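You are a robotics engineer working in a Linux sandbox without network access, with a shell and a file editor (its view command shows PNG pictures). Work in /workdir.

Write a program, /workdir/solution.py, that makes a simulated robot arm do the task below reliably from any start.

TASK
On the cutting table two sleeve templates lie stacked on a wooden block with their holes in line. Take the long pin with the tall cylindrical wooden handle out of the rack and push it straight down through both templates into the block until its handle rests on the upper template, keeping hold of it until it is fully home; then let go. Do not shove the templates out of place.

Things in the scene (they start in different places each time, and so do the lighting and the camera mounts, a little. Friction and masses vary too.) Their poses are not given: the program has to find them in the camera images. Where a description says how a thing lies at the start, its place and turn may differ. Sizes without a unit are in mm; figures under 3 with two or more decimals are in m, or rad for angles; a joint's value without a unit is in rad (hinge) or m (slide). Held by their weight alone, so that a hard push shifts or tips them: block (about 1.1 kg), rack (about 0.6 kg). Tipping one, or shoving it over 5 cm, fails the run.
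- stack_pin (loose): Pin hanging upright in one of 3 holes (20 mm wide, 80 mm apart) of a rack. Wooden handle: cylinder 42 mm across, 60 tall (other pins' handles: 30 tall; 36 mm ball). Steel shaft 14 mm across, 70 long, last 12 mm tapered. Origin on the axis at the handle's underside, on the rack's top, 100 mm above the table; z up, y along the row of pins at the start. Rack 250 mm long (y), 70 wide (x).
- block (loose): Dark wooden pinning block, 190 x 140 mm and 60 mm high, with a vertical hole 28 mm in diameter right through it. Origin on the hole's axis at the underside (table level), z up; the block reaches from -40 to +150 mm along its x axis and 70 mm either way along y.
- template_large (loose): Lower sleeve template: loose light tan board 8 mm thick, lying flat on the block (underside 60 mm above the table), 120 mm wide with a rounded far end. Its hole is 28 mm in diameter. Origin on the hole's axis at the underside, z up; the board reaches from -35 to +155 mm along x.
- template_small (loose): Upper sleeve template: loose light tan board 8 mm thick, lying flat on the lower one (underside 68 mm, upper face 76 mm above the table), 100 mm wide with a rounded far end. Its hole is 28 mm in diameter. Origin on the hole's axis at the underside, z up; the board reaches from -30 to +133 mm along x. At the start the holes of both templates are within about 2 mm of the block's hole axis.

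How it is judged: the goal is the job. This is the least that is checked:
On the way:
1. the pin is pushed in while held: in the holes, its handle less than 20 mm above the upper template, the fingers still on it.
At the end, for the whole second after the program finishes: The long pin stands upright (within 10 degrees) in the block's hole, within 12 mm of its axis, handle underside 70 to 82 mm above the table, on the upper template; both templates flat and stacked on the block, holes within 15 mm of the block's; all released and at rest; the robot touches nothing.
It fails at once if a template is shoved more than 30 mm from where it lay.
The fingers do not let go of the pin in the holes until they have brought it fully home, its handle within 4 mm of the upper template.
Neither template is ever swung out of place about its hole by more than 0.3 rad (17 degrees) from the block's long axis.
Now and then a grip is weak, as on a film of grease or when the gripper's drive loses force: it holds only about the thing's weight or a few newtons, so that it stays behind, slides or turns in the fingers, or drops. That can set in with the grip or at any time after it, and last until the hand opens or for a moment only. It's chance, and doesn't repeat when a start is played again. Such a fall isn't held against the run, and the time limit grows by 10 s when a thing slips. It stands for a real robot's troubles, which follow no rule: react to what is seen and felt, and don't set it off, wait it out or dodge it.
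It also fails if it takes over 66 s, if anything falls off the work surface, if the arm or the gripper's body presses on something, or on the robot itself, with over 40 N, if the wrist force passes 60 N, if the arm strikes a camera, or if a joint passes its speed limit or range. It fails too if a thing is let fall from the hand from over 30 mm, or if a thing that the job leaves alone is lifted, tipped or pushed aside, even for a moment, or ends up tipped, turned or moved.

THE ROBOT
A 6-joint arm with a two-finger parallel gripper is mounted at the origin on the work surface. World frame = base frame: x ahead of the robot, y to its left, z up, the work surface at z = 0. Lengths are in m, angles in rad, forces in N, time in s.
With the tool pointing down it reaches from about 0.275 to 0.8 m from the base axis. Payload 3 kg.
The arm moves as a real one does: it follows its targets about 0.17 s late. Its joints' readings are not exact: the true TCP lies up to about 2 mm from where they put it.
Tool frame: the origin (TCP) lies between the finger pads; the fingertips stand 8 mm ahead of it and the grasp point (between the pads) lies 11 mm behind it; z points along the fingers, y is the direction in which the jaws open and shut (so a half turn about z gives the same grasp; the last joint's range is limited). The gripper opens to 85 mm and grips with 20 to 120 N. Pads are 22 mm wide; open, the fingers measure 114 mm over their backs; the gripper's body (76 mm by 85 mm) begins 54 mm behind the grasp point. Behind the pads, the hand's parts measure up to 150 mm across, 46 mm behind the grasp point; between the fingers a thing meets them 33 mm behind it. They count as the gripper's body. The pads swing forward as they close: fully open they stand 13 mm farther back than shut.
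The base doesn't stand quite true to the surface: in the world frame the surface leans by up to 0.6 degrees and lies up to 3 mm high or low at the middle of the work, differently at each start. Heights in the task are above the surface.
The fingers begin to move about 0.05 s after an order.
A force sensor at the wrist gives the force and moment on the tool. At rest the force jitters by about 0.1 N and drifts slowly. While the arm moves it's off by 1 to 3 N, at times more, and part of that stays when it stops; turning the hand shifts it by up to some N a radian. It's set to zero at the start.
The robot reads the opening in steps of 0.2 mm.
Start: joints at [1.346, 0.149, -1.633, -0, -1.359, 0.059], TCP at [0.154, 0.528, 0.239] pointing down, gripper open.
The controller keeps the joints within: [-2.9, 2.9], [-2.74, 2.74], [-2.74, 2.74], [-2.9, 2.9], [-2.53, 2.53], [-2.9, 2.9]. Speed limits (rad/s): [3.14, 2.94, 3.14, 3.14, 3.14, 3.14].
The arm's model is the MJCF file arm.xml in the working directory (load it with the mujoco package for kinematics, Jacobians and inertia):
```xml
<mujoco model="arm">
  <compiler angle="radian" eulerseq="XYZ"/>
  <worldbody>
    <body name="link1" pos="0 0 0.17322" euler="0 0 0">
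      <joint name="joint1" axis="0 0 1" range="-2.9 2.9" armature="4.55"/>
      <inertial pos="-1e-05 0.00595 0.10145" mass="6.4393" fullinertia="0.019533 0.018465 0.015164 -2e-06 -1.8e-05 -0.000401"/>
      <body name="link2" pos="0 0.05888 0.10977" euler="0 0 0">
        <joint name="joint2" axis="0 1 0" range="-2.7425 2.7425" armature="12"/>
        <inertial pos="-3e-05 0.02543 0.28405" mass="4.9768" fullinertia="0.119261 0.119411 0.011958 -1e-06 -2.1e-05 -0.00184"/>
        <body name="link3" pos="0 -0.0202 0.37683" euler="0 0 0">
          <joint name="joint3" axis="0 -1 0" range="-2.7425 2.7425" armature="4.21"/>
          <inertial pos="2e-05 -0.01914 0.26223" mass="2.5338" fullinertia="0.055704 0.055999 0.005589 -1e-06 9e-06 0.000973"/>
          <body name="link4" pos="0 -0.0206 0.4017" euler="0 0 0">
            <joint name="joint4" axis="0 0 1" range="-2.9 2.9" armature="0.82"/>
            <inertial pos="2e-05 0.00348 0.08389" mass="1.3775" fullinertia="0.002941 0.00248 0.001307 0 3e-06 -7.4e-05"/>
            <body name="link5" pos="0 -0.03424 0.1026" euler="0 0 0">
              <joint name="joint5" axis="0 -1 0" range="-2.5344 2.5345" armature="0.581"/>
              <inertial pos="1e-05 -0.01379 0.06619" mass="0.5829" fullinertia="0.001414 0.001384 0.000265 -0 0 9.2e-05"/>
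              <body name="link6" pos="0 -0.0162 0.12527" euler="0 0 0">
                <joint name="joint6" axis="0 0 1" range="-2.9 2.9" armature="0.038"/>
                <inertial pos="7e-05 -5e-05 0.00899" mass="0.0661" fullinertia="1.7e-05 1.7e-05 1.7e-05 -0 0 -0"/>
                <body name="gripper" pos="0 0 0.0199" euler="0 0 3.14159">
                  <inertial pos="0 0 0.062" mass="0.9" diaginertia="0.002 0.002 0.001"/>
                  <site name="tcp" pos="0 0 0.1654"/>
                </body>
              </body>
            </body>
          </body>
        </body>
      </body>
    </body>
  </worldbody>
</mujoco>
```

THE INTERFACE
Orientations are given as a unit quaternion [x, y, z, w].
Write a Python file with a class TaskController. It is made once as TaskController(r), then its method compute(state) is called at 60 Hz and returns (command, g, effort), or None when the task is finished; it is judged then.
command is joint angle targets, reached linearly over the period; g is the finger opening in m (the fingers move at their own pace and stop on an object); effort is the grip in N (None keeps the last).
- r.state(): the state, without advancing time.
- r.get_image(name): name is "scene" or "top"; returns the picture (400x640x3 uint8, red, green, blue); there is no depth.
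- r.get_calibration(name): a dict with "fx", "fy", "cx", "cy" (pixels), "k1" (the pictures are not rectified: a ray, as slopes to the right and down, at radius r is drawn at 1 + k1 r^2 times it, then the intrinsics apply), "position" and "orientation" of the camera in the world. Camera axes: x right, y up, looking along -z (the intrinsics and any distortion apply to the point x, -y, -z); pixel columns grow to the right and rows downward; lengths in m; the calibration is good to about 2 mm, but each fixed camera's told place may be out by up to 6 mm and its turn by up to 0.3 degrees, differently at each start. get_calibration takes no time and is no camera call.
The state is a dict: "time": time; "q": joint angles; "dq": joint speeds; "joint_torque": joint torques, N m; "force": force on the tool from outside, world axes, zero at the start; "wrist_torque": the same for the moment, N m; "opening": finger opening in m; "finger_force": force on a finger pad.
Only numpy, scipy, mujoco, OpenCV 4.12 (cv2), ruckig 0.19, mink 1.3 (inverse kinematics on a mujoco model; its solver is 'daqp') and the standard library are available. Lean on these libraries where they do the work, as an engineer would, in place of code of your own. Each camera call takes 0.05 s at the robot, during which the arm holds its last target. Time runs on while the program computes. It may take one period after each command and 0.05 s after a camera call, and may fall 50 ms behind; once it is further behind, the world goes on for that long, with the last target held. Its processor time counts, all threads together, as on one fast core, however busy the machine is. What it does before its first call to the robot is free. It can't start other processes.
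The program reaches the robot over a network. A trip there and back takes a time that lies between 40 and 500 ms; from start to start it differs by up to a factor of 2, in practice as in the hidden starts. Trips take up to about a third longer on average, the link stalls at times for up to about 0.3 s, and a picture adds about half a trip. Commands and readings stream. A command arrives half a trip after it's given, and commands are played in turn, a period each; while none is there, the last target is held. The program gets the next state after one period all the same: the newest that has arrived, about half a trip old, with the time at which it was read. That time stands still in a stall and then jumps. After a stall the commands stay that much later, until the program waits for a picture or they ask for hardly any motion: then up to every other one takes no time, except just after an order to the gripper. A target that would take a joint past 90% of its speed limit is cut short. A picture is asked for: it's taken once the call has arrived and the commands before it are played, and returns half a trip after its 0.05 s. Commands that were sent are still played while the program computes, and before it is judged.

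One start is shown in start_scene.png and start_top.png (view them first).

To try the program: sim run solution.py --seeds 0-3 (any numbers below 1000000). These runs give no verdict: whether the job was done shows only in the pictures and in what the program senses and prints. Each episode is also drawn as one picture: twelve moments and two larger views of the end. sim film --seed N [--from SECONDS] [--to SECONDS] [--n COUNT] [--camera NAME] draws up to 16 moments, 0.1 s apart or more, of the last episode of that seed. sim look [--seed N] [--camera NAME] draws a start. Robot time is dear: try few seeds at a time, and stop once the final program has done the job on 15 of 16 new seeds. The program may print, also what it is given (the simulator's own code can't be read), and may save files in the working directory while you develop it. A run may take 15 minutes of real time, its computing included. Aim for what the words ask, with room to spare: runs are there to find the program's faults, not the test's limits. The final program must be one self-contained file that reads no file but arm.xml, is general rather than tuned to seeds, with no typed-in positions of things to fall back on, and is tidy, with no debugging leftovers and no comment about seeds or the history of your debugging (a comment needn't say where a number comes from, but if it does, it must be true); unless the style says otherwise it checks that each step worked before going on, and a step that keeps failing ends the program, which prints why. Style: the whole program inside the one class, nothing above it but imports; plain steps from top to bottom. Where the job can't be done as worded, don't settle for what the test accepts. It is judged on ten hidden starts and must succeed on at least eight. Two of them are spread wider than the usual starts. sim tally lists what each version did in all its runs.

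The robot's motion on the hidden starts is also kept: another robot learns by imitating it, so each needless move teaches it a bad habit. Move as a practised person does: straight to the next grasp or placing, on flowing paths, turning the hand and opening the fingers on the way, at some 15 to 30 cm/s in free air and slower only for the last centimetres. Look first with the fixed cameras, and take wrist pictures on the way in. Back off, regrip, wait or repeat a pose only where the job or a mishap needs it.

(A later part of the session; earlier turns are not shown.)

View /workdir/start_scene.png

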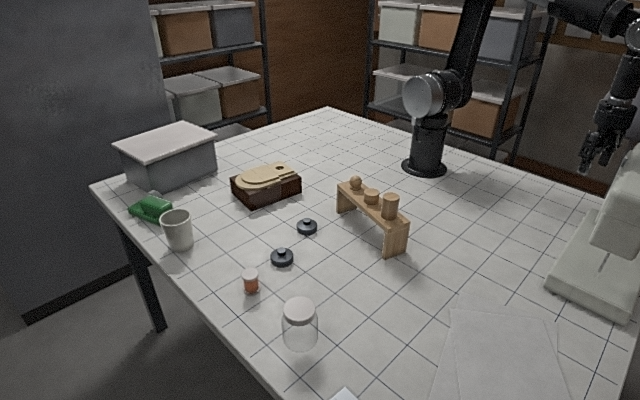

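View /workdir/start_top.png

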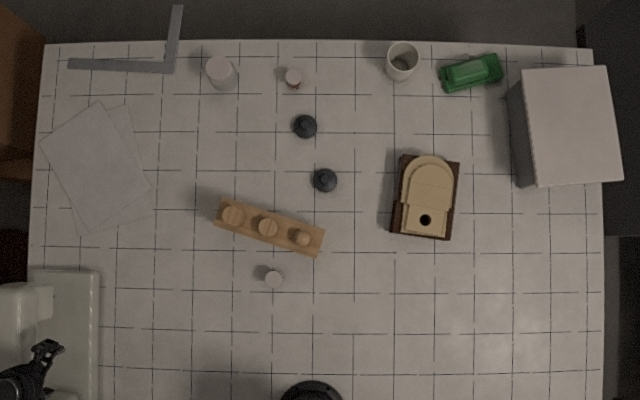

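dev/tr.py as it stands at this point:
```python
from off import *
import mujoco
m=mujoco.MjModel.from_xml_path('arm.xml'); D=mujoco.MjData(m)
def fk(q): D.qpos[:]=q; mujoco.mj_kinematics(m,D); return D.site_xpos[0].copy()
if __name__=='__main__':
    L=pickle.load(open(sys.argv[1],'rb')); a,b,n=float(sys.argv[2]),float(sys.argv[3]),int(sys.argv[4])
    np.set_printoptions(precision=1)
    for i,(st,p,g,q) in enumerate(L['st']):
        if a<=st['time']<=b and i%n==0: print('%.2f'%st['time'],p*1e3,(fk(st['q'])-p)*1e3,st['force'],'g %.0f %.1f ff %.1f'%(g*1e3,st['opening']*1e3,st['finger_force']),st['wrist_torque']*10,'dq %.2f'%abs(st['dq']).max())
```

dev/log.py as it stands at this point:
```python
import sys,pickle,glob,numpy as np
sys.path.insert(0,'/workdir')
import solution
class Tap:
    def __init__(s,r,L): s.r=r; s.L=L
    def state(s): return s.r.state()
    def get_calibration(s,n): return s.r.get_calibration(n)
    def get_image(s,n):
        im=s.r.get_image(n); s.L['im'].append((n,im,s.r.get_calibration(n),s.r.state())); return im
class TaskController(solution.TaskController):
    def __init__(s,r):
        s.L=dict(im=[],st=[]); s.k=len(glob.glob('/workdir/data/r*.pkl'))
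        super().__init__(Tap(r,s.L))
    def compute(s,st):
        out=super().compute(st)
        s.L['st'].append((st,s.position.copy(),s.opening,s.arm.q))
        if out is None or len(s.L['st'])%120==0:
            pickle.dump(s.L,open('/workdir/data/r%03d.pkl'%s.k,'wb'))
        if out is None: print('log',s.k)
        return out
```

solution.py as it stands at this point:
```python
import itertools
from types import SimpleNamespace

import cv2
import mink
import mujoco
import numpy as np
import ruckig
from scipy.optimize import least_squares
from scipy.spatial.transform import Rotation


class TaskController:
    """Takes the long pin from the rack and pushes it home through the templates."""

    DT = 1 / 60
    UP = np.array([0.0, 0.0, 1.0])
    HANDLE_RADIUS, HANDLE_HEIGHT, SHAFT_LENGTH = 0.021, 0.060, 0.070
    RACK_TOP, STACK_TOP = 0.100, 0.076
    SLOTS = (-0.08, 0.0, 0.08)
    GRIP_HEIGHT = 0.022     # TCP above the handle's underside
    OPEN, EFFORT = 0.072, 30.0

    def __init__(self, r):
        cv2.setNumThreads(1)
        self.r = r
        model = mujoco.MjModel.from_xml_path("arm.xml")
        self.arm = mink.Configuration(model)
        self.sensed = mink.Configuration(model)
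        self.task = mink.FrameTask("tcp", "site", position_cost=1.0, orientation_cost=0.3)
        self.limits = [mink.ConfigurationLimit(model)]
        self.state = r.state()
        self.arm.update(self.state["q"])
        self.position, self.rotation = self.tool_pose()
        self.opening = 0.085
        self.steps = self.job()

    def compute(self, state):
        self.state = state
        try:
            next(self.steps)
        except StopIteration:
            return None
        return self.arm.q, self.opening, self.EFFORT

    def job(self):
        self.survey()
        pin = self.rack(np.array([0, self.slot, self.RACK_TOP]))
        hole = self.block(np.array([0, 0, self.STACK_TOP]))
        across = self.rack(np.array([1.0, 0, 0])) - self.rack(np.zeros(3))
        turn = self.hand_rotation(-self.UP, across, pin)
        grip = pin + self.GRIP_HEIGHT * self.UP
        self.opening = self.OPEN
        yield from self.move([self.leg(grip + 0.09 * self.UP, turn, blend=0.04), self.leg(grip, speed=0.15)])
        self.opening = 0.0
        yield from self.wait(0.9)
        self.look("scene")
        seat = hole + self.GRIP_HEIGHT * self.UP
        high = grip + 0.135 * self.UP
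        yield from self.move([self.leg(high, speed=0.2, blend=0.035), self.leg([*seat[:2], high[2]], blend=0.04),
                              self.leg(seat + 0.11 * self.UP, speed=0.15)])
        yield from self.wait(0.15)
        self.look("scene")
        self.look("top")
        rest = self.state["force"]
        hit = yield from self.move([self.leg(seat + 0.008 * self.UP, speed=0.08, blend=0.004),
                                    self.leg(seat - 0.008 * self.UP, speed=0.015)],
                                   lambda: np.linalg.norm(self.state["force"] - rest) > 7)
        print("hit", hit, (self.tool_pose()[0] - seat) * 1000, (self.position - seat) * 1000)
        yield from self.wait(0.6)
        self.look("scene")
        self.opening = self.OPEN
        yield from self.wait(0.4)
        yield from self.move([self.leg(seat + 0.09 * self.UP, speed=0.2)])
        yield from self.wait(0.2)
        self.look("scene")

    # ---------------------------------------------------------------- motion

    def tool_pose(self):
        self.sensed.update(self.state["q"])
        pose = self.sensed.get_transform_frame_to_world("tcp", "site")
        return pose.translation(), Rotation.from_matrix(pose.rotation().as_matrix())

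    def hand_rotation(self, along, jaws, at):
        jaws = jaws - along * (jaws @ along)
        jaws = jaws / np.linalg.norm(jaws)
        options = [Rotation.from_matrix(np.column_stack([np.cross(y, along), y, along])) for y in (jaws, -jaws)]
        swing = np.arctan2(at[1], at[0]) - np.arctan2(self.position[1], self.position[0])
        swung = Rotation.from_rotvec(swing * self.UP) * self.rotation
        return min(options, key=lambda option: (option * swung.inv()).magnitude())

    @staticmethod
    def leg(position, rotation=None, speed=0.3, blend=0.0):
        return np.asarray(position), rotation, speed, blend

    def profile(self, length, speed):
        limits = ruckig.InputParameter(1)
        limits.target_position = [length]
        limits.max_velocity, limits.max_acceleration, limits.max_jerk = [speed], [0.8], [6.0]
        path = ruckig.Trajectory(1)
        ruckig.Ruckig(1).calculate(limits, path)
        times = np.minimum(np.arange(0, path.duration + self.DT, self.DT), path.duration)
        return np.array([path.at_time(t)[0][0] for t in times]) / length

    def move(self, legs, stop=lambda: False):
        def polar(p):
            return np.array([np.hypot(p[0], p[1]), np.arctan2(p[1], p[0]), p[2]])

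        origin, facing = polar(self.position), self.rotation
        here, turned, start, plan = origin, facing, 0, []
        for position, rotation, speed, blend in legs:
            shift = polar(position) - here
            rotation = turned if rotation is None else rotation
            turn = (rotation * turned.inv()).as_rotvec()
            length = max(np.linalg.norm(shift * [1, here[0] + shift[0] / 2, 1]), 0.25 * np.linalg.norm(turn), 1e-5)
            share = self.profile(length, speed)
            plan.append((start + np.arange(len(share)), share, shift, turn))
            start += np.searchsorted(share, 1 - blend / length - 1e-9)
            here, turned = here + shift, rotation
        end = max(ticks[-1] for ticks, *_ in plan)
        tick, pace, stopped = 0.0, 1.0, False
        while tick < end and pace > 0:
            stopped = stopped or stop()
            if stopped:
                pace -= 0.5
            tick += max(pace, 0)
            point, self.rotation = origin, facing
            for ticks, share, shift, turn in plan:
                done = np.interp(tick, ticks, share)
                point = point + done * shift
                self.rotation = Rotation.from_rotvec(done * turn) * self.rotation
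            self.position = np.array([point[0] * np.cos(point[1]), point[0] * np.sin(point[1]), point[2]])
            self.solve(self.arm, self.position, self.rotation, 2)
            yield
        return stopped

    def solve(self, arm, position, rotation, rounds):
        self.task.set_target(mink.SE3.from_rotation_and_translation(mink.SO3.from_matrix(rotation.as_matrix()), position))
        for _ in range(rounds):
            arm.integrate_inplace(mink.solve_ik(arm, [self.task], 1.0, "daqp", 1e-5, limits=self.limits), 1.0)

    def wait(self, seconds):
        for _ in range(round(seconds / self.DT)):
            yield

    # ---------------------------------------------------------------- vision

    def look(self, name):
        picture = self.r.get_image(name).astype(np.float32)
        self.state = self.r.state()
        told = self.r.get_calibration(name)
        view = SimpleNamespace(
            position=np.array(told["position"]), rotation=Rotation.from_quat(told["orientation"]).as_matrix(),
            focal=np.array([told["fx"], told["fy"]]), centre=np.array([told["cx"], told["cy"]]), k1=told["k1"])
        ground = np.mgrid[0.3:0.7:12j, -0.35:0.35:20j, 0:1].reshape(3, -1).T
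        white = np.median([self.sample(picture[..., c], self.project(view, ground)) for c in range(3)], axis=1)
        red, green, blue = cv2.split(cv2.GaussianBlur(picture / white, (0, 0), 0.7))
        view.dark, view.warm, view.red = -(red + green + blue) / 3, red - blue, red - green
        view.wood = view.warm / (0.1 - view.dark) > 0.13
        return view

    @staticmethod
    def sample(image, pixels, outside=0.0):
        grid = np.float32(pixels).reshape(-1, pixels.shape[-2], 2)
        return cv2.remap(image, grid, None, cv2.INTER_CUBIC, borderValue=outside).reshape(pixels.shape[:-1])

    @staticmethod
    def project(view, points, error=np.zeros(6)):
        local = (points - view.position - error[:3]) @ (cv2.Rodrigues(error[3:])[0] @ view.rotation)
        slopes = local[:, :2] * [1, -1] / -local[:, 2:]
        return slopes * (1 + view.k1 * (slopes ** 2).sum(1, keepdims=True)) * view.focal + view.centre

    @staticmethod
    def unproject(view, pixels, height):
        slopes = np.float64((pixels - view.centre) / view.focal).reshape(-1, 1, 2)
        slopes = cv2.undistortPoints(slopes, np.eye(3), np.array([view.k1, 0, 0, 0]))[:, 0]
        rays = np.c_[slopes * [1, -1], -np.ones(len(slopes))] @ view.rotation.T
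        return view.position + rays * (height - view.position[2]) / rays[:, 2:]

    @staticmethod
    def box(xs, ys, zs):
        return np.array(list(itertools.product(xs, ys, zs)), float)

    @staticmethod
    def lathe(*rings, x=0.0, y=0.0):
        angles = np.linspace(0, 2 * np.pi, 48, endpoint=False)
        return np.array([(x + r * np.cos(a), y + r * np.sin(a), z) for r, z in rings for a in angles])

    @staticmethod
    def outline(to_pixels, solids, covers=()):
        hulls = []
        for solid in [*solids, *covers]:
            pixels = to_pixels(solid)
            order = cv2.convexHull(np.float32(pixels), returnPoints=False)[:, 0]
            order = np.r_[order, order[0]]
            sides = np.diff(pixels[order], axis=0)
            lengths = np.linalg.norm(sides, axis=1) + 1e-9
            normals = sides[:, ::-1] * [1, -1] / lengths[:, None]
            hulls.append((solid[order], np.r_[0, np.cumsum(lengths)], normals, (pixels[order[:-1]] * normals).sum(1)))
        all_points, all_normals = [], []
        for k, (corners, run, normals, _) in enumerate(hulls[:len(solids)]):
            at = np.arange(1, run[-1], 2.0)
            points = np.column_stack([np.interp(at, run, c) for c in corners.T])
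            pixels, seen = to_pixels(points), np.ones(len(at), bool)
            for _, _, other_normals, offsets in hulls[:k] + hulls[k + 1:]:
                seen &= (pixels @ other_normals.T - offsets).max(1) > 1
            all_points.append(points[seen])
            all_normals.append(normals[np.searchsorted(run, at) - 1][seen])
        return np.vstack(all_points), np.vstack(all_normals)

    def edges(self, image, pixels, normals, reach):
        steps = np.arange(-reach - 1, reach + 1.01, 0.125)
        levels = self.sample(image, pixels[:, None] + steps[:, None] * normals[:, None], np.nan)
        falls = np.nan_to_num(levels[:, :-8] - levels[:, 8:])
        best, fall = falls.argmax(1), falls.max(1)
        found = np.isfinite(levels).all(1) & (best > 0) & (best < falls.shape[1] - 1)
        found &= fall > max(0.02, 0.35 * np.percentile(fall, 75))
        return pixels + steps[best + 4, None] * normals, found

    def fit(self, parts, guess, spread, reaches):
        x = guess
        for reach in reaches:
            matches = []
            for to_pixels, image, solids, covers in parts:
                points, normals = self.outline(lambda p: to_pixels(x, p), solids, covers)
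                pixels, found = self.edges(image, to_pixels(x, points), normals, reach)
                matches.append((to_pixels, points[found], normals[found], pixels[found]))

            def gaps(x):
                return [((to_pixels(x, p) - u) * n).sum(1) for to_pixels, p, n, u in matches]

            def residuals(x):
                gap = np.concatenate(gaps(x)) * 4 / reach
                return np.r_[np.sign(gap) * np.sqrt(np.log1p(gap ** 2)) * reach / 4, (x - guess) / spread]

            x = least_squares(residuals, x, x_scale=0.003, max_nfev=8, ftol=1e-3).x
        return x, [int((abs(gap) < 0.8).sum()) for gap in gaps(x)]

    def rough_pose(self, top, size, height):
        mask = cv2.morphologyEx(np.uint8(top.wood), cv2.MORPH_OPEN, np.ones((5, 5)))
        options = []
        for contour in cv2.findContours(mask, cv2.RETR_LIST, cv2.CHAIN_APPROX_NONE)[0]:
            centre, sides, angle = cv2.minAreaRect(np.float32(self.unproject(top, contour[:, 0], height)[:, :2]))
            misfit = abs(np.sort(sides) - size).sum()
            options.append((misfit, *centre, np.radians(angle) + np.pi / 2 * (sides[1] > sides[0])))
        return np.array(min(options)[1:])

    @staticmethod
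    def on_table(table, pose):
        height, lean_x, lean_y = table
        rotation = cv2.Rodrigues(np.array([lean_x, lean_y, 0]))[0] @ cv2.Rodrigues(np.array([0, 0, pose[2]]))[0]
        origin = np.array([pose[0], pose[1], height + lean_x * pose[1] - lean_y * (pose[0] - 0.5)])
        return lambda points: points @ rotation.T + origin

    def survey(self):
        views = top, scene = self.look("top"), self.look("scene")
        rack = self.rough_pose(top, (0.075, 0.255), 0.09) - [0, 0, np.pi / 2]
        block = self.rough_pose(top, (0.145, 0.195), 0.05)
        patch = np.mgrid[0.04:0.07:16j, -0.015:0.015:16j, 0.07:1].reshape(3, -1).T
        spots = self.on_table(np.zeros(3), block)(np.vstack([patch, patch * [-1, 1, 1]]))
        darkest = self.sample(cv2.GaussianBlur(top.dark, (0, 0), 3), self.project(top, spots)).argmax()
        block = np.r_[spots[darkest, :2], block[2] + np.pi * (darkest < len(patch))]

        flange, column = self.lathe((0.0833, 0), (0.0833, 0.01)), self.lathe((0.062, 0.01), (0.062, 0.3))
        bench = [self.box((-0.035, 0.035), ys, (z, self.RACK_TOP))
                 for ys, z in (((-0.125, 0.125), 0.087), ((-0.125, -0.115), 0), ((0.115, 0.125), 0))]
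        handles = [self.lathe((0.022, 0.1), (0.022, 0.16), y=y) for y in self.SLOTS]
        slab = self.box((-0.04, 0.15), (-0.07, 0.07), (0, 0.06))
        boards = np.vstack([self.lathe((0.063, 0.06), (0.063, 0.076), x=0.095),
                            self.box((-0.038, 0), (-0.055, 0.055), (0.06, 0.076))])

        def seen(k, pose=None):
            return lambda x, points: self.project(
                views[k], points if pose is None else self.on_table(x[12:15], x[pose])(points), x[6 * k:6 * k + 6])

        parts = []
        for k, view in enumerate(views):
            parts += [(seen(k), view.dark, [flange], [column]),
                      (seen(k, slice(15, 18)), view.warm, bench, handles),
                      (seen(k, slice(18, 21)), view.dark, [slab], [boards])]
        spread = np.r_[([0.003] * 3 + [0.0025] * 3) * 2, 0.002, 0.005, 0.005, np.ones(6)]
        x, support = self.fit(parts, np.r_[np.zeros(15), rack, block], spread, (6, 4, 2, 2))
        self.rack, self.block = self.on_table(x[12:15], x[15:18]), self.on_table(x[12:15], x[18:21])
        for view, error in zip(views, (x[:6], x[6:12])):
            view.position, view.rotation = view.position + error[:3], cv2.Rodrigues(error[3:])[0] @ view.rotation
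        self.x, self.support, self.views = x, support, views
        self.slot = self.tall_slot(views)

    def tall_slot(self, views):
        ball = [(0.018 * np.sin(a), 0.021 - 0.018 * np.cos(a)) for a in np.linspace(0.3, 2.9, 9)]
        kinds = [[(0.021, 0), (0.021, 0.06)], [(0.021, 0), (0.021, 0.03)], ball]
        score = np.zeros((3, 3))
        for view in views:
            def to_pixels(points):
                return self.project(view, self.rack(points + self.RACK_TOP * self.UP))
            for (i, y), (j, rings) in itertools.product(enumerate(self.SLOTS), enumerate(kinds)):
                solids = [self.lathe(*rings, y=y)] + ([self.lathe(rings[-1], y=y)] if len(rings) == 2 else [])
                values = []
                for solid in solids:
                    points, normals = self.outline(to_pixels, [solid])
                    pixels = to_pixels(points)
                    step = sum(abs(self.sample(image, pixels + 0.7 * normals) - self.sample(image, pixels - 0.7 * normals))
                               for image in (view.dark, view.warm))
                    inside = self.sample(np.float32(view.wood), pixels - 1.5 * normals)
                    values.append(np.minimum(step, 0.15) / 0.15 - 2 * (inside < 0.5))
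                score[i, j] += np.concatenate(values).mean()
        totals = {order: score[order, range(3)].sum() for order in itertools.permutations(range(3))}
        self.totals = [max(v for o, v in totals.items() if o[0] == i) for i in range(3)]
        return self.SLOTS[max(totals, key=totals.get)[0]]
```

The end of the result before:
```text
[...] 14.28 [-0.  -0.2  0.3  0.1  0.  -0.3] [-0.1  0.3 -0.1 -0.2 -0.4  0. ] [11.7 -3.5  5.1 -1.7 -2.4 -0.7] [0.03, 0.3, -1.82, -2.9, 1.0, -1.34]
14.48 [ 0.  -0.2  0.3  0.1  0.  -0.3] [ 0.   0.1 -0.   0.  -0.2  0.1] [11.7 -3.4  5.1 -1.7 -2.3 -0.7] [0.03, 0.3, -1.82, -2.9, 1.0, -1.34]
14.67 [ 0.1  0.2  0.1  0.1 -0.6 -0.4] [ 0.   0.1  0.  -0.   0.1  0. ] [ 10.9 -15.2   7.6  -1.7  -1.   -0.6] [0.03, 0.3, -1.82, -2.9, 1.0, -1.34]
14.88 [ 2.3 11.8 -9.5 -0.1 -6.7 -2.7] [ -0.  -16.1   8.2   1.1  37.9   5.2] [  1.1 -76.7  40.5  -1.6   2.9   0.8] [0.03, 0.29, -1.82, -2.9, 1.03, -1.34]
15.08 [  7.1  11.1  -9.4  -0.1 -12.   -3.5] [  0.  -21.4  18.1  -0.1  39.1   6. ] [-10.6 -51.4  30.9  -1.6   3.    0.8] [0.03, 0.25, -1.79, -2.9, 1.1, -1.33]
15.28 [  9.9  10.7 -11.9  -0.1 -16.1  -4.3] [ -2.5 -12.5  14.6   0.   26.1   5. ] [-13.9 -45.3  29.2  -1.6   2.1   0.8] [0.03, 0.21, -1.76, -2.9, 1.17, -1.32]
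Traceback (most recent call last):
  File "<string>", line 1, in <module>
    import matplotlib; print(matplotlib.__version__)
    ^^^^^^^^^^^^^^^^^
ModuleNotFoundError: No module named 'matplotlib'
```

```bash
cd /workdir; sim film --seed 0 --from 4.4 --to 7.4 --n 8; python - <<'E'
import pickle,numpy as np,cv2
L=pickle.load(open('data/r000.pkl','rb'))
T=[]
for n,im,c,st in L['im']:
    print(n,st['time'])
cv2.imwrite('pics/z.png',np.hstack([cv2.resize(L['im'][i][1][60:240,180:400,::-1],None,fx=4,fy=4,interpolation=cv2.INTER_CUBIC) for i in(1,2)]))
E
```

View /workdir/pics/z.png

```text
picture: /workdir/pics/part_0_0.png
top 0.2167
scene 0.5333
scene 6.5917
scene 10.175
top 10.4583
scene 13.9
scene 15.6667
```

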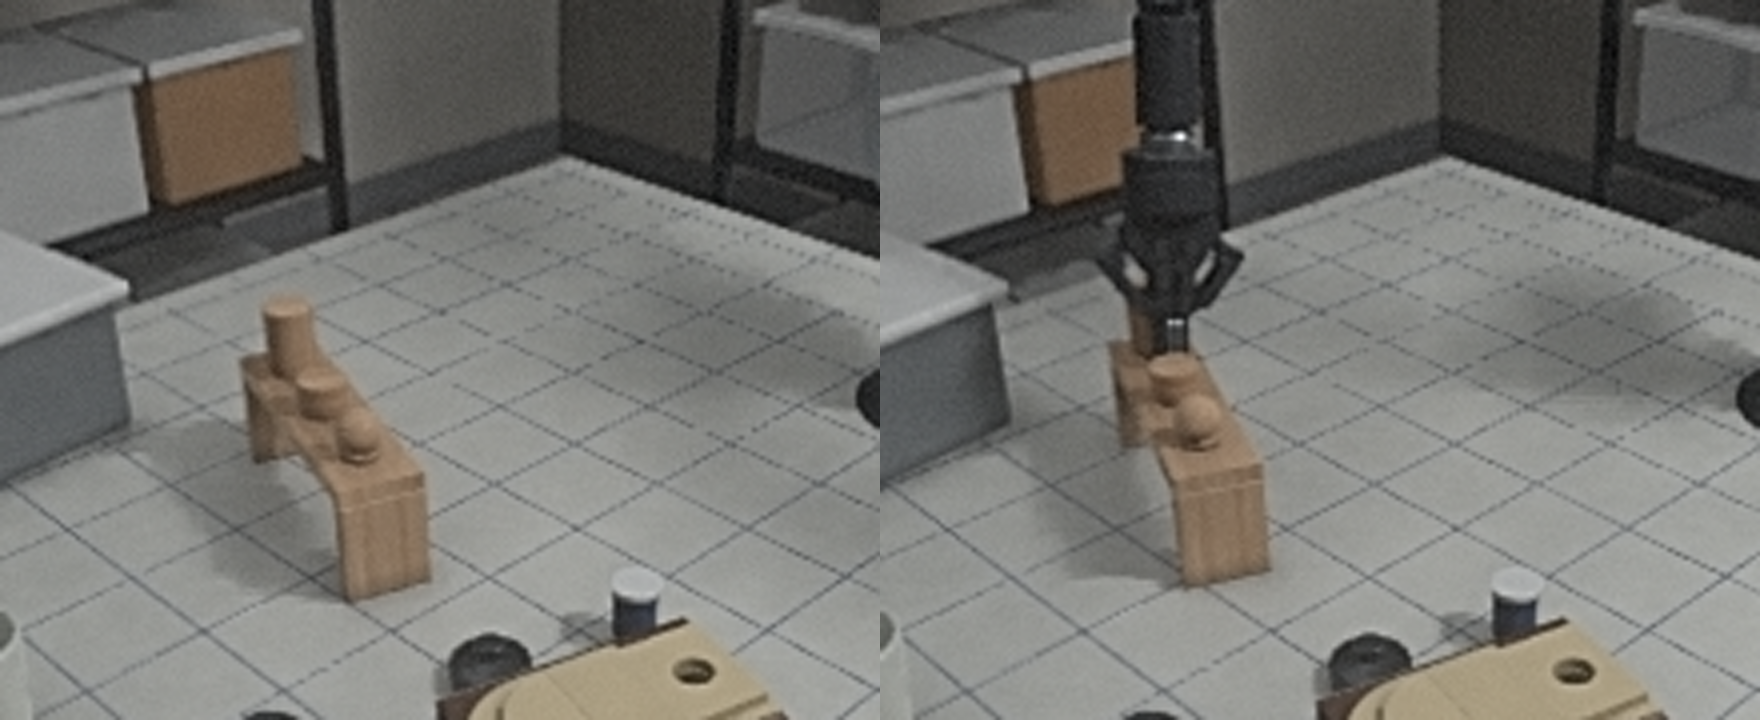

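```bash
cd /workdir; python - <<'E'
s=open('solution.py').read()
s=s.replace('''        origin, facing = polar(self.position), self.rotation
''','''        origin = polar(self.position)
        facing = Rotation.from_rotvec(-origin[1] * self.UP) * self.rotation
''')
s=s.replace('''            rotation = turned if rotation is None else rotation
''','''            held = held if rotation is None else rotation
            rotation = Rotation.from_rotvec(-polar(position)[1] * self.UP) * held
''')
s=s.replace("here, turned, start, plan = origin, facing, 0, []","here, turned, held, start, plan = origin, facing, self.rotation, 0, []")
s=s.replace('''            self.position = np.array([point[0]''','''            self.rotation = Rotation.from_rotvec(point[1] * self.UP) * self.rotation
            self.position = np.array([point[0]''')
s=s.replace("0.072, 30.0","0.072, 20.0").replace("speed=0.015","speed=0.008").replace("seat + 0.008 * self.UP, speed=0.08, blend=0.004","seat + 0.005 * self.UP, speed=0.08, blend=0.002")
s=s.replace("across, pin)","across, (pin + hole) / 2)")
open('solution.py','w').write(s)
s=open('dev/log.py').read()
s=s.replace("s.k=len(glob.glob('/workdir/data/r*.pkl'))","s.k=int(r.get_calibration('top')['position'][0]*1e7)%10000").replace("r%03d","r%04d")
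s=s.replace("        if out is None: print('log',s.k)\n","").replace("        super().__init__","        print('log %04d'%s.k)\n        super().__init__")
open('dev/log.py','w').write(s)
E
rm data/r*.pkl; sim run dev/log.py --seeds 0-2
```

```text
seed 0: ran (16.61 s, 0.21 s of it while the program computed)
  peaks (forces smoothed over 0.04 s; joint_speed as a share of its limit): {'wrist_N': 25.77, 'joint_speed': 0.17}
  printed:
    log 5291
    hit True [0.26830365 0.10287601 3.19583711] [0.         0.         0.02545203]
seed 1: ran (14.85 s, 0.18 s of it while the program computed)
  peaks (forces smoothed over 0.04 s; joint_speed as a share of its limit): {'wrist_N': 31.54, 'joint_speed': 0.21}
  printed:
    log 2266
    hit True [-0.01339944 -0.43742715  0.42180859] [ 0.         0.        -2.9078813]
seed 2: ran (17.32 s, 0.13 s of it while the program computed)
  peaks (forces smoothed over 0.04 s; joint_speed as a share of its limit): {'wrist_N': 51.9, 'joint_speed': 0.2}
  printed:
    log 9911
    hit True [0.08889738 0.05280938 1.66764182] [ 0.00000000e+00  2.77555756e-14 -1.97454797e+00]
seed 0 drawn, picture: /workdir/pics/film_30_0.png
seed 1 drawn, picture: /workdir/pics/film_30_1.png
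seed 2 drawn, picture: /workdir/pics/film_30_2.png
3 run
```

```bash
cd /workdir; python dev/tr.py data/r9911.pkl 5 7.5 4; echo; python dev/tr.py data/r9911.pkl 11 16 4;echo;  python dev/tr.py data/r5291.pkl 12 14.5 4; python - <<'E'
import sys; sys.path.insert(0,'dev')
from tr import *
rows=[]
for k in (5291,2266,9911):
    L=pickle.load(open(f'data/r{k}.pkl','rb')); row=[]
    for n,im,c,st in L['im'][2:]:
        o=proj(c,fk(st['q'])-[0,0,.04])[0]-[45,55]
        row.append(cv2.warpAffine(im[...,::-1],np.float32([[4,0,-4*o[0]],[0,4,-4*o[1]]]),(360,440),flags=cv2.INTER_CUBIC))
    rows.append(np.hstack(row))
cv2.imwrite('pics/z.png',np.vstack(rows))
E
```

View /workdir/pics/z.png

```text
5.04 [ 450.2 -276.6  122.6] [ 2.5  0.7 65.4] [-1.2 -0.8  0.3] g 72 72.0 ff 0.0 [-0.1  0.1 -0.1] dq 0.29
5.12 [ 450.2 -276.6  120.4] [ 1.3  0.2 55.2] [-0.3 -0.9 -0.5] g 72 72.0 ff 0.0 [-0.   0.1 -0.1] dq 0.30
5.17 [ 450.2 -276.6  120. ] [ 0.9  0.2 45.8] [-0.2 -0.7 -0.3] g 72 72.0 ff 0.0 [-0.1  0.1 -0.1] dq 0.30
5.23 [ 450.2 -276.6  120. ] [ 0.6  0.3 36.4] [-0.  -0.2 -0.4] g 0 72.0 ff 0.0 [-0.1 -0.1 -0.1] dq 0.30
5.32 [ 450.2 -276.6  120. ] [ 0.5  0.3 23.6] [ 0.1 -0.1 -0.8] g 0 72.0 ff 0.0 [ 0.  -0.  -0.1] dq 0.29
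5.38 [ 450.2 -276.6  120. ] [ 0.3  0.3 14.4] [-0.2 -0.  -1.1] g 0 72.0 ff 0.0 [-0.1 -0.1  0. ] dq 0.24
5.45 [ 450.2 -276.6  120. ] [-0.   0.4  7.3] [-0.2 -0.5 -0.8] g 0 72.0 ff 0.0 [ 0.2 -0.1 -0.1] dq 0.16
5.48 [ 450.2 -276.6  120. ] [-0.2  0.4  4.8] [-0.4 -0.1 -0.6] g 0 72.0 ff 0.0 [-0.1 -0.1  0.1] dq 0.12
5.58 [ 450.2 -276.6  120. ] [-0.2  0.3  1.1] [-0.6  0.1  0. ] g 0 63.8 ff 0.0 [-0.3  0.  -0.1] dq 0.04
5.63 [ 450.2 -276.6  120. ] [-0.   0.2  0.7] [-0.2 -0.3  0.1] g 0 56.6 ff 0.0 [-0.   0.1 -0.2] dq 0.02
5.72 [ 450.2 -276.6  120. ] [ 0.3 -0.1  0.6] [-0.4 -0.1  1.6] g 0 44.0 ff 0.1 [ 0.2 -0.2 -0. ] dq 0.03
5.78 [ 450.2 -276.6  120. ] [ 0.4 -0.1  0.7] [ 1.  -1.   5.3] g 0 41.5 ff 21.1 [-1.  -2.8 -0.1] dq 0.00
5.83 [ 450.2 -276.6  120. ] [ 0.4 -0.1  0.7] [ 1.1 -0.8  6.7] g 0 41.5 ff 21.2 [-0.9 -2.9 -0.1] dq 0.00
5.92 [ 450.2 -276.6  120. ] [ 0.4 -0.2  0.7] [-0.5  0.   7.7] g 0 41.5 ff 21.3 [ 0.8  0.3 -0.1] dq 0.00
5.98 [ 450.2 -276.6  120. ] [ 0.5 -0.2  0.7] [-1.   0.4  8. ] g 0 41.5 ff 21.3 [1.5 1.4 0. ] dq 0.00
6.05 [ 450.2 -276.6  120. ] [ 0.5 -0.2  0.7] [-1.1  0.4  8. ] g 0 41.5 ff 21.3 [ 1.6  1.3 -0. ] dq 0.00
6.12 [ 450.2 -276.6  120. ] [ 0.5 -0.2  0.7] [-1.1  0.4  7.9] g 0 41.5 ff 21.3 [ 1.4  1.4 -0. ] dq 0.00
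6.62 [ 450.2 -276.6  120.6] [ 0.5 -0.2  0.1] [-1.   0.3  8. ] g 0 41.5 ff 21.3 [ 1.5  1.5 -0.2] dq 0.00
6.68 [ 450.2 -276.6  123.4] [ 0.5 -0.2 -2.7] [-1.1  0.4  7.9] g 0 41.5 ff 21.3 [ 1.5  1.4 -0. ] dq 0.00
6.74 [ 450.2 -276.6  129.6] [ 0.5 -0.2 -8.9] [-1.   0.4  8. ] g 0 41.5 ff 21.3 [1.5 1.4 0. ] dq 0.00
6.78 [ 450.2 -276.6  139.3] [  0.5  -0.2 -18.7] [-1.   0.2  7.9] g 0 41.5 ff 21.3 [1.6 1.5 0.1] dq 0.00
6.88 [ 450.2 -276.6  151.7] [  0.5  -0.2 -31. ] [-0.9  0.4  7.9] g 0 41.5 ff 21.3 [1.5 1.4 0. ] dq 0.00
6.93 [ 450.2 -276.6  165. ] [  0.5  -0.2 -44.3] [-1.   0.3  8. ] g 0 41.5 ff 21.3 [ 1.5  1.5 -0.1] dq 0.00
7.02 [ 450.2 -276.6  178.3] [  0.5  -0.2 -57.7] [-1.   0.3  8.1] g 0 41.5 ff 21.3 [ 1.5  1.4 -0.1] dq 0.00
7.08 [ 450.2 -276.6  191.7] [  0.4  -0.1 -71. ] [ 0.9 -0.7  6.7] g 0 41.5 ff 21.2 [-0.8 -2.8 -0.2] dq 0.02
7.13 [ 450.2 -276.6  205. ] [ -0.6   0.4 -84.1] [ 2.5 -1.  -4. ] g 0 41.5 ff 20.7 [-2.9 -7.  -0.1] dq 0.11
7.22 [ 450.2 -276.6  218.3] [ -3.6   2.  -91.4] [ 0.7 -0.4 -3.9] g 0 41.5 ff 20.8 [-0.9 -2.2 -0.3] dq 0.36
7.26 [ 450.2 -276.5  231.3] [ -4.    2.1 -97.5] [ 0.5 -0.7 -2.7] g 0 41.5 ff 20.8 [-0.8 -2.5  0.1] dq 0.37
7.35 [ 450.8 -275.   242.2] [ -3.2  -0.2 -90. ] [-0.6  0.1 -1.7] g 0 41.5 ff 20.9 [-0.2 -0.1  0.1] dq 0.36
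7.39 [ 452.6 -270.5  249.7] [ -4.5  -4.9 -89.1] [-0.2 -0.3 -2. ] g 0 41.5 ff 20.9 [-0.2 -0.1  0.1] dq 0.38
7.48 [ 455.7 -262.4  253.7] [ -7.2 -13.2 -74.9] [-0.1 -0.5 -1.9] g 0 41.5 ff 20.9 [-0.1 -0.2 -0.2] dq 0.40

11.00 [398.9 188.5 189.4] [-0.   0.  18.8] [ 0.1 -0.5 -1.6] g 0 41.5 ff 20.9 [ 0.1  0.1 -0.1] dq 0.00
11.06 [398.9 188.5 184.1] [ 0.  0. 24.] [ 0.1 -0.6 -1.5] g 0 41.5 ff 20.9 [ 0.1 -0.  -0. ] dq 0.01
11.13 [398.9 188.5 178.7] [ 0.1  0.1 28.5] [-0.  -0.2 -1. ] g 0 41.5 ff 20.9 [0.  0.1 0. ] dq 0.05
11.19 [398.9 188.5 173.4] [ 0.2  0.1 31.9] [-0.2 -0.5 -0.7] g 0 41.5 ff 20.9 [ 0.1 -0.1 -0.1] dq 0.10
11.26 [398.9 188.5 168.1] [ 0.2  0.2 33.7] [ 0.2 -0.2 -1.1] g 0 41.5 ff 20.9 [ 0.  -0.1  0.1] dq 0.13
11.32 [398.9 188.5 162.7] [ 0.1  0.1 34.9] [-0.5 -0.8 -1.1] g 0 41.5 ff 20.9 [ 0.  -0.2 -0.2] dq 0.15
11.40 [398.9 188.5 157.4] [-0.1 -0.  34.2] [-0.2 -0.4 -1.1] g 0 41.5 ff 20.9 [-0.  -0.   0.1] dq 0.15
11.45 [398.9 188.5 152.1] [-0.1 -0.  35.9] [-0.2 -0.4 -1.1] g 0 41.5 ff 20.9 [-0.1 -0.1 -0.2] dq 0.16
11.53 [398.9 188.5 146.7] [-0.1 -0.  35.7] [ 0.  -0.4 -2. ] g 0 41.5 ff 20.9 [-0.1 -0.  -0.2] dq 0.17
11.59 [398.9 188.5 141.4] [-0.   0.  35.9] [ 0.3  0.  -1.7] g 0 41.5 ff 20.9 [-0.2 -0.1 -0.1] dq 0.17
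11.66 [398.9 188.5 136.1] [-0.   0.  35.9] [ 0.1 -0.3 -1.4] g 0 41.5 ff 20.9 [ 0.1 -0.2 -0.1] dq 0.17
11.73 [398.9 188.5 130.7] [-0.   0.  35.3] [ 0.1  0.2 -1.3] g 0 41.5 ff 20.9 [-0.   0.1  0.1] dq 0.18
11.80 [398.9 188.5 125.4] [-0.   0.  35.3] [-0.2 -0.2 -0.7] g 0 41.5 ff 20.9 [-0.2  0.1  0. ] dq 0.18
11.86 [398.9 188.5 120.1] [ 0.  0. 36.] [-0.1 -0.4 -1.4] g 0 41.5 ff 20.9 [-0.  -0.1  0. ] dq 0.18
11.93 [398.9 188.5 114.7] [ 0.  0. 36.] [-0.1 -0.4 -1. ] g 0 41.5 ff 20.9 [0. 0. 0.] dq 0.18
11.98 [398.9 188.5 109.5] [ 0.   0.  36.7] [-0.3 -0.  -0.8] g 0 41.5 ff 20.9 [-0.1 -0.   0. ] dq 0.18
12.06 [398.9 188.5 105.2] [ 0.   0.  34.9] [-0.1 -0.4 -1.6] g 0 41.5 ff 20.9 [0.1 0.  0. ] dq 0.18
12.13 [398.9 188.5 103.3] [ 0.   0.1 30.9] [ 0.2 -0.1 -1.9] g 0 41.5 ff 20.9 [-0.1  0.  -0.1] dq 0.18
12.18 [398.9 188.5 102.5] [ 0.   0.  27.6] [ 0.5 -0.  -1.1] g 0 41.5 ff 20.9 [-0.  -0.1 -0. ] dq 0.18
12.26 [398.9 188.5 102. ] [ 0.   0.  22.2] [ 0.1 -0.7 -1.7] g 0 41.5 ff 20.9 [ 0.  -0.1 -0.1] dq 0.18
12.32 [398.9 188.5 101.5] [ 0.   0.  17.4] [ 0.1 -0.5 -1.3] g 0 41.5 ff 20.9 [ 0.1  0.  -0.1] dq 0.18
12.39 [398.9 188.5 100.9] [ 0.   0.  12.6] [-0.1 -0.3 -1.4] g 0 41.5 ff 20.9 [-0.  -0.1  0. ] dq 0.17
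12.47 [398.9 188.5 100.4] [-0.1 -0.   8. ] [-0.2 -0.7 -1.7] g 0 41.5 ff 20.9 [ 0.  -0.1  0. ] dq 0.13
12.53 [398.9 188.5  99.9] [-0.2 -0.1  5.6] [ 0.2 -0.8 -2. ] g 0 41.5 ff 20.9 [-0.   0.  -0.1] dq 0.08
12.60 [398.9 188.5  99.3] [-0.3 -0.1  4.1] [-0.4 -0.7 -1.9] g 0 41.5 ff 20.9 [-0.1 -0.1 -0. ] dq 0.04
12.67 [398.9 188.5  98.8] [-0.1 -0.   3.8] [-0.2 -0.7 -1.3] g 0 41.5 ff 20.9 [ 0.1  0.  -0. ] dq 0.03
12.73 [398.9 188.5  98.3] [0.1 0.1 3.8] [ 0.1 -0.6 -1.3] g 0 41.5 ff 20.9 [-0.1 -0.1 -0. ] dq 0.03
12.80 [398.9 188.5  97.7] [0.1 0.1 3.8] [-0.1 -0.3 -1.3] g 0 41.5 ff 20.9 [ 0.1 -0.  -0.1] dq 0.02
12.85 [398.9 188.5  97.2] [0.1 0.1 4. ] [-0.4 -0.3 -0.9] g 0 41.5 ff 20.9 [ 0.1 -0.1 -0.1] dq 0.02
12.93 [398.9 188.5  96.7] [0.1 0.1 3.8] [-0.3 -0.6 -1.2] g 0 41.5 ff 20.9 [ 0.1 -0.2 -0.2] dq 0.02
13.00 [398.9 188.5  96.2] [0.1 0.1 3.7] [-1.7 -1.7  6.9] g 0 41.5 ff 21.5 [-1.5  2.4 -0.1] dq 0.01
13.06 [398.9 188.5  96.2] [0.1 0.  3.6] [-3.1 -2.3 16.1] g 0 41.5 ff 22.3 [-2.7  4.5 -0.2] dq 0.00
13.10 [398.9 188.5  96.2] [0.1 0.  3.6] [-3.4 -2.4 18.3] g 0 41.5 ff 22.5 [-3.   4.9 -0.1] dq 0.00
13.18 [398.9 188.5  96.2] [0.1 0.1 3.5] [-6.6 -3.6 28.1] g 0 41.5 ff 23.3 [-4.7 10.7 -0.1] dq 0.00
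13.25 [398.9 188.5  96.2] [0.1 0.1 3.5] [-8.1 -3.8 35.4] g 0 41.5 ff 23.9 [-5.3 13.3  0. ] dq 0.00
13.33 [398.9 188.5  96.2] [0.1 0.1 3.5] [-9.3 -4.1 44.1] g 0 41.5 ff 24.7 [-5.3 15.8 -0.3] dq 0.00
13.40 [398.9 188.5  96.2] [0.1 0.1 3.4] [-11.7  -5.1  49.2] g 0 41.5 ff 25.1 [-6.9 20.8 -0.1] dq 0.00
13.47 [398.9 188.5  96.2] [0.2 0.1 3.4] [-11.9  -5.   49.6] g 0 41.5 ff 25.2 [-6.9 20.9 -0.1] dq 0.00
13.53 [398.9 188.5  96.2] [0.1 0.1 3.4] [-11.8  -5.   50.2] g 0 41.5 ff 25.2 [-6.7 20.7  0.1] dq 0.00
13.59 [398.9 188.5  96.2] [0.2 0.1 3.4] [-12.   -5.1  50.3] g 0 41.5 ff 25.2 [-6.9 20.8 -0.1] dq 0.00
14.07 [398.9 188.5  96.2] [0.2 0.1 3.4] [-11.8  -5.   50.5] g 72 41.5 ff 25.2 [-6.8 21.  -0.2] dq 0.00
14.13 [398.9 188.5  96.2] [0.2 0.1 3.4] [-11.8  -5.1  50.5] g 72 41.5 ff 25.2 [-6.8 20.9  0.1] dq 0.00
14.20 [398.9 188.5  96.2] [0.1 0.1 3.4] [-11.9  -5.   50.4] g 72 41.5 ff 25.2 [-6.7 20.9 -0.1] dq 0.00
14.27 [398.9 188.5  96.2] [0.2 0.1 3.4] [-11.9  -4.9  50.5] g 72 41.5 ff 25.2 [-6.8 21.1 -0.2] dq 0.00
14.34 [398.9 188.5  96.2] [0.2 0.1 3.4] [-11.8  -4.9  50.4] g 72 41.5 ff 25.2 [-6.9 20.9 -0.1] dq 0.00
14.41 [398.9 188.5  96.2] [0.7 0.5 1.9] [-0.7 -0.3 -0.8] g 72 48.7 ff 0.0 [ 0.1  0.5 -0. ] dq 0.11
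14.47 [398.9 188.5  96.3] [0.8 0.5 0.6] [ 0.3 -0.5  0. ] g 72 57.2 ff 0.0 [ 0.  -0.4 -0.1] dq 0.02
14.54 [398.9 188.5  97.8] [ 0.4  0.2 -1.6] [-0.2 -0.5 -0.2] g 72 67.9 ff 0.0 [-0.2 -0.1 -0.1] dq 0.01
14.61 [398.9 188.5 102.2] [ 0.3  0.2 -6.2] [ 0.1 -0.2  0.2] g 72 72.0 ff 0.0 [0.  0.1 0. ] dq 0.00
14.67 [398.9 188.5 110.2] [  0.3   0.2 -14.2] [ 0.2 -0.   0.3] g 72 72.0 ff 0.0 [ 0.  -0.  -0.1] dq 0.00
14.74 [398.9 188.5 121.5] [  0.3   0.2 -25.4] [ 0.1 -0.1  0.2] g 72 72.0 ff 0.0 [ 0.   0.1 -0. ] dq 0.00
14.81 [398.9 188.5 134.5] [  0.3   0.2 -38.5] [ 0.1 -0.2  0. ] g 72 72.0 ff 0.0 [-0.  0. -0.] dq 0.00
14.87 [398.9 188.5 147.9] [  0.3   0.2 -51.8] [ 0.1 -0.2  0.1] g 72 72.0 ff 0.0 [-0.   0.  -0.2] dq 0.00
14.94 [398.9 188.5 161. ] [  0.2   0.1 -64.9] [ 0.4 -0.2 -0. ] g 72 72.0 ff 0.0 [ 0.2 -0.2 -0.1] dq 0.05
15.00 [398.9 188.5 172.7] [ -1.7  -0.9 -76.3] [-0.2  0.  -0.5] g 72 72.0 ff 0.0 [ 0.2 -0.3  0. ] dq 0.19
15.07 [398.9 188.5 181.2] [ -4.7  -2.6 -80.6] [-0.5 -0.7 -1.4] g 72 72.0 ff 0.0 [-0.1  0.3 -0. ] dq 0.30
15.14 [398.9 188.5 186.1] [ -4.7  -2.6 -75.8] [-0.1 -0.4 -0.2] g 72 72.0 ff 0.0 [-0.1 -0.   0.1] dq 0.35
15.21 [398.9 188.5 188. ] [ -3.5  -1.9 -65.1] [ 0.5  0.7 -0.9] g 72 72.0 ff 0.0 [ 0.1 -0.1  0. ] dq 0.39
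15.28 [398.9 188.5 188.2] [ -2.8  -1.5 -52.3] [-0.7 -0.1 -0.2] g 72 72.0 ff 0.0 [ 0.1 -0.1 -0.1] dq 0.42
15.34 [398.9 188.5 188.2] [ -2.5  -1.4 -39.4] [ 0.1 -0.   0.7] g 72 72.0 ff 0.0 [-0.   0.1 -0. ] dq 0.41
15.41 [398.9 188.5 188.2] [ -2.2  -1.2 -27.5] [ 0.2 -0.3  0.7] g 72 72.0 ff 0.0 [0.  0.1 0. ] dq 0.35
15.47 [398.9 188.5 188.2] [ -2.   -1.1 -17.7] [-0.7 -0.5  1.2] g 72 72.0 ff 0.0 [-0.2 -0.2  0.1] dq 0.26

12.02 [553.7 148.7 103. ] [ 0.   0.  19.5] [-0.  -0.7 -1.9] g 0 41.3 ff 26.3 [-0.2  0.1  0.1] dq 0.15
12.08 [553.7 148.7 102.5] [ 0.   0.  14.8] [ 0.3  0.2 -1.3] g 0 41.3 ff 26.3 [ 0.1 -0.1 -0.1] dq 0.14
12.14 [553.7 148.7 102. ] [-0.  0. 11.] [ 0.4 -0.2 -1.8] g 0 41.3 ff 26.3 [-0.2 -0.  -0. ] dq 0.13
12.21 [553.7 148.7 101.4] [-0.1  0.   7.2] [ 0.1 -0.2 -1.5] g 0 41.3 ff 26.3 [ 0.1 -0.2  0.1] dq 0.10
12.28 [553.7 148.7 100.9] [-0.2 -0.   4.6] [-0.4  0.6 -1.7] g 0 41.3 ff 26.3 [0.3 0.2 0. ] dq 0.06
12.35 [553.7 148.7 100.4] [-0.2 -0.   3.2] [ 0.   0.5 -1.4] g 0 41.3 ff 26.3 [ 0.1  0.1 -0.2] dq 0.03
12.42 [553.7 148.7  99.8] [-0.1  0.   3. ] [-0.4  0.3 -1.5] g 0 41.3 ff 26.3 [-0.   0.1 -0. ] dq 0.02
12.48 [553.7 148.7  99.3] [0.1 0.1 3.1] [ 0.3  0.3 -1.2] g 0 41.3 ff 26.3 [ 0.1 -0.1 -0.1] dq 0.02
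12.54 [553.7 148.7  98.8] [0.1 0.1 3.2] [ 0.3  0.2 -1.3] g 0 41.3 ff 26.3 [-0.1 -0.1 -0. ] dq 0.02
12.62 [553.7 148.7  98.6] [0.3 0.1 3.2] [-1.  -0.5  9. ] g 0 41.3 ff 27.0 [ 0.2  1.9 -0. ] dq 0.01
12.68 [553.7 148.7  98.6] [0.4 0.2 3.1] [-1.4 -0.4 10.9] g 0 41.3 ff 27.2 [0.7 2.4 0.1] dq 0.01
12.75 [553.7 148.7  98.6] [0.7 0.3 3.1] [-2.3 -0.4 16.8] g 0 41.5 ff 27.7 [1.3 4.2 0.1] dq 0.01
12.81 [553.7 148.7  98.6] [0.9 0.3 3.1] [-2.5 -0.  20.8] g 0 41.5 ff 28.1 [ 1.7  5.6 -0. ] dq 0.01
12.88 [553.7 148.7  98.6] [1.  0.3 3. ] [-3.2 -0.3 24. ] g 0 41.5 ff 28.4 [ 1.7  6.9 -0. ] dq 0.01
12.93 [553.7 148.7  98.6] [1.1 0.4 3. ] [-3.4 -0.4 24.8] g 0 41.5 ff 28.5 [ 1.9  7.3 -0.1] dq 0.00
13.02 [553.7 148.7  98.6] [1.2 0.4 3. ] [-3.2 -0.5 25.3] g 0 41.5 ff 28.5 [1.8 7.3 0.1] dq 0.00
13.08 [553.7 148.7  98.6] [1.2 0.4 3. ] [-3.3 -0.5 25.6] g 0 41.5 ff 28.5 [1.7 7.6 0.2] dq 0.00
13.15 [553.7 148.7  98.6] [1.2 0.4 3. ] [-3.3 -0.6 25.6] g 0 41.5 ff 28.5 [1.6 7.8 0. ] dq 0.00
13.22 [553.7 148.7  98.6] [1.2 0.4 3. ] [-3.4 -0.5 25.6] g 72 41.5 ff 28.5 [1.8 7.8 0.2] dq 0.00
13.57 [553.7 148.7  98.6] [1.2 0.4 3. ] [-3.6 -0.5 25.6] g 72 41.5 ff 28.5 [ 1.8  7.8 -0. ] dq 0.00
13.64 [553.7 148.7  98.6] [1.2 0.4 3. ] [-3.4 -0.6 25.6] g 72 41.5 ff 28.5 [ 1.7  7.8 -0. ] dq 0.00
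13.72 [553.7 148.7  98.6] [1.2 0.4 3. ] [-3.5 -0.5 25.6] g 72 41.5 ff 28.5 [ 1.8  7.9 -0.1] dq 0.00
13.78 [553.7 148.7  98.6] [1.1 0.4 2.2] [0.8 0.1 2. ] g 72 47.3 ff 0.0 [-0.1 -0.3 -0. ] dq 0.04
13.84 [553.7 148.7  98.6] [0.5 0.2 0.7] [-0.2  0.1 -0.2] g 72 57.0 ff 0.0 [ 0.1  0.1 -0. ] dq 0.02
13.92 [553.7 148.7  98.6] [ 0.1  0.1 -0. ] [-0.2  0.2  0.1] g 72 67.9 ff 0.0 [ 0.   0.1 -0.1] dq 0.01
13.97 [553.7 148.7  99.1] [ 0.1  0.1 -0.7] [-0.3  0.3  0.4] g 72 71.8 ff 0.0 [-0.   0.2 -0.1] dq 0.00
14.04 [553.7 148.7 101.9] [ 0.1  0.1 -3.5] [-0.2  0.4  0.3] g 72 72.0 ff 0.0 [0.1 0.1 0. ] dq 0.00
14.11 [553.7 148.7 108.2] [ 0.1  0.1 -9.8] [-0.2  0.4  0.3] g 72 72.0 ff 0.0 [0.1 0.1 0.1] dq 0.00
14.18 [553.7 148.7 117.9] [  0.1   0.1 -19.5] [-0.1  0.3  0.3] g 72 72.0 ff 0.0 [0.1 0.1 0. ] dq 0.00
14.25 [553.7 148.7 130.3] [  0.1   0.1 -31.9] [-0.2  0.4  0.4] g 72 72.0 ff 0.0 [0.1 0.1 0.1] dq 0.00
14.30 [553.7 148.7 143.6] [  0.1   0.1 -45.2] [-0.1  0.4  0.3] g 72 72.0 ff 0.0 [0.  0.3 0.1] dq 0.00
14.38 [553.7 148.7 156.9] [ -0.5  -0.1 -58.4] [ 0.5  0.  -0.1] g 72 72.0 ff 0.0 [ 0.2 -0.4  0. ] dq 0.11
14.45 [553.7 148.7 169.2] [ -3.5  -1.1 -68.7] [-0.2  0.1 -1.9] g 72 72.0 ff 0.0 [-0.2  0.2 -0. ] dq 0.26
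14.50 [553.7 148.7 179. ] [ -4.8  -1.6 -73.1] [-0.3  0.5 -1.1] g 72 72.0 ff 0.0 [-0.1  0.3  0. ] dq 0.30
```

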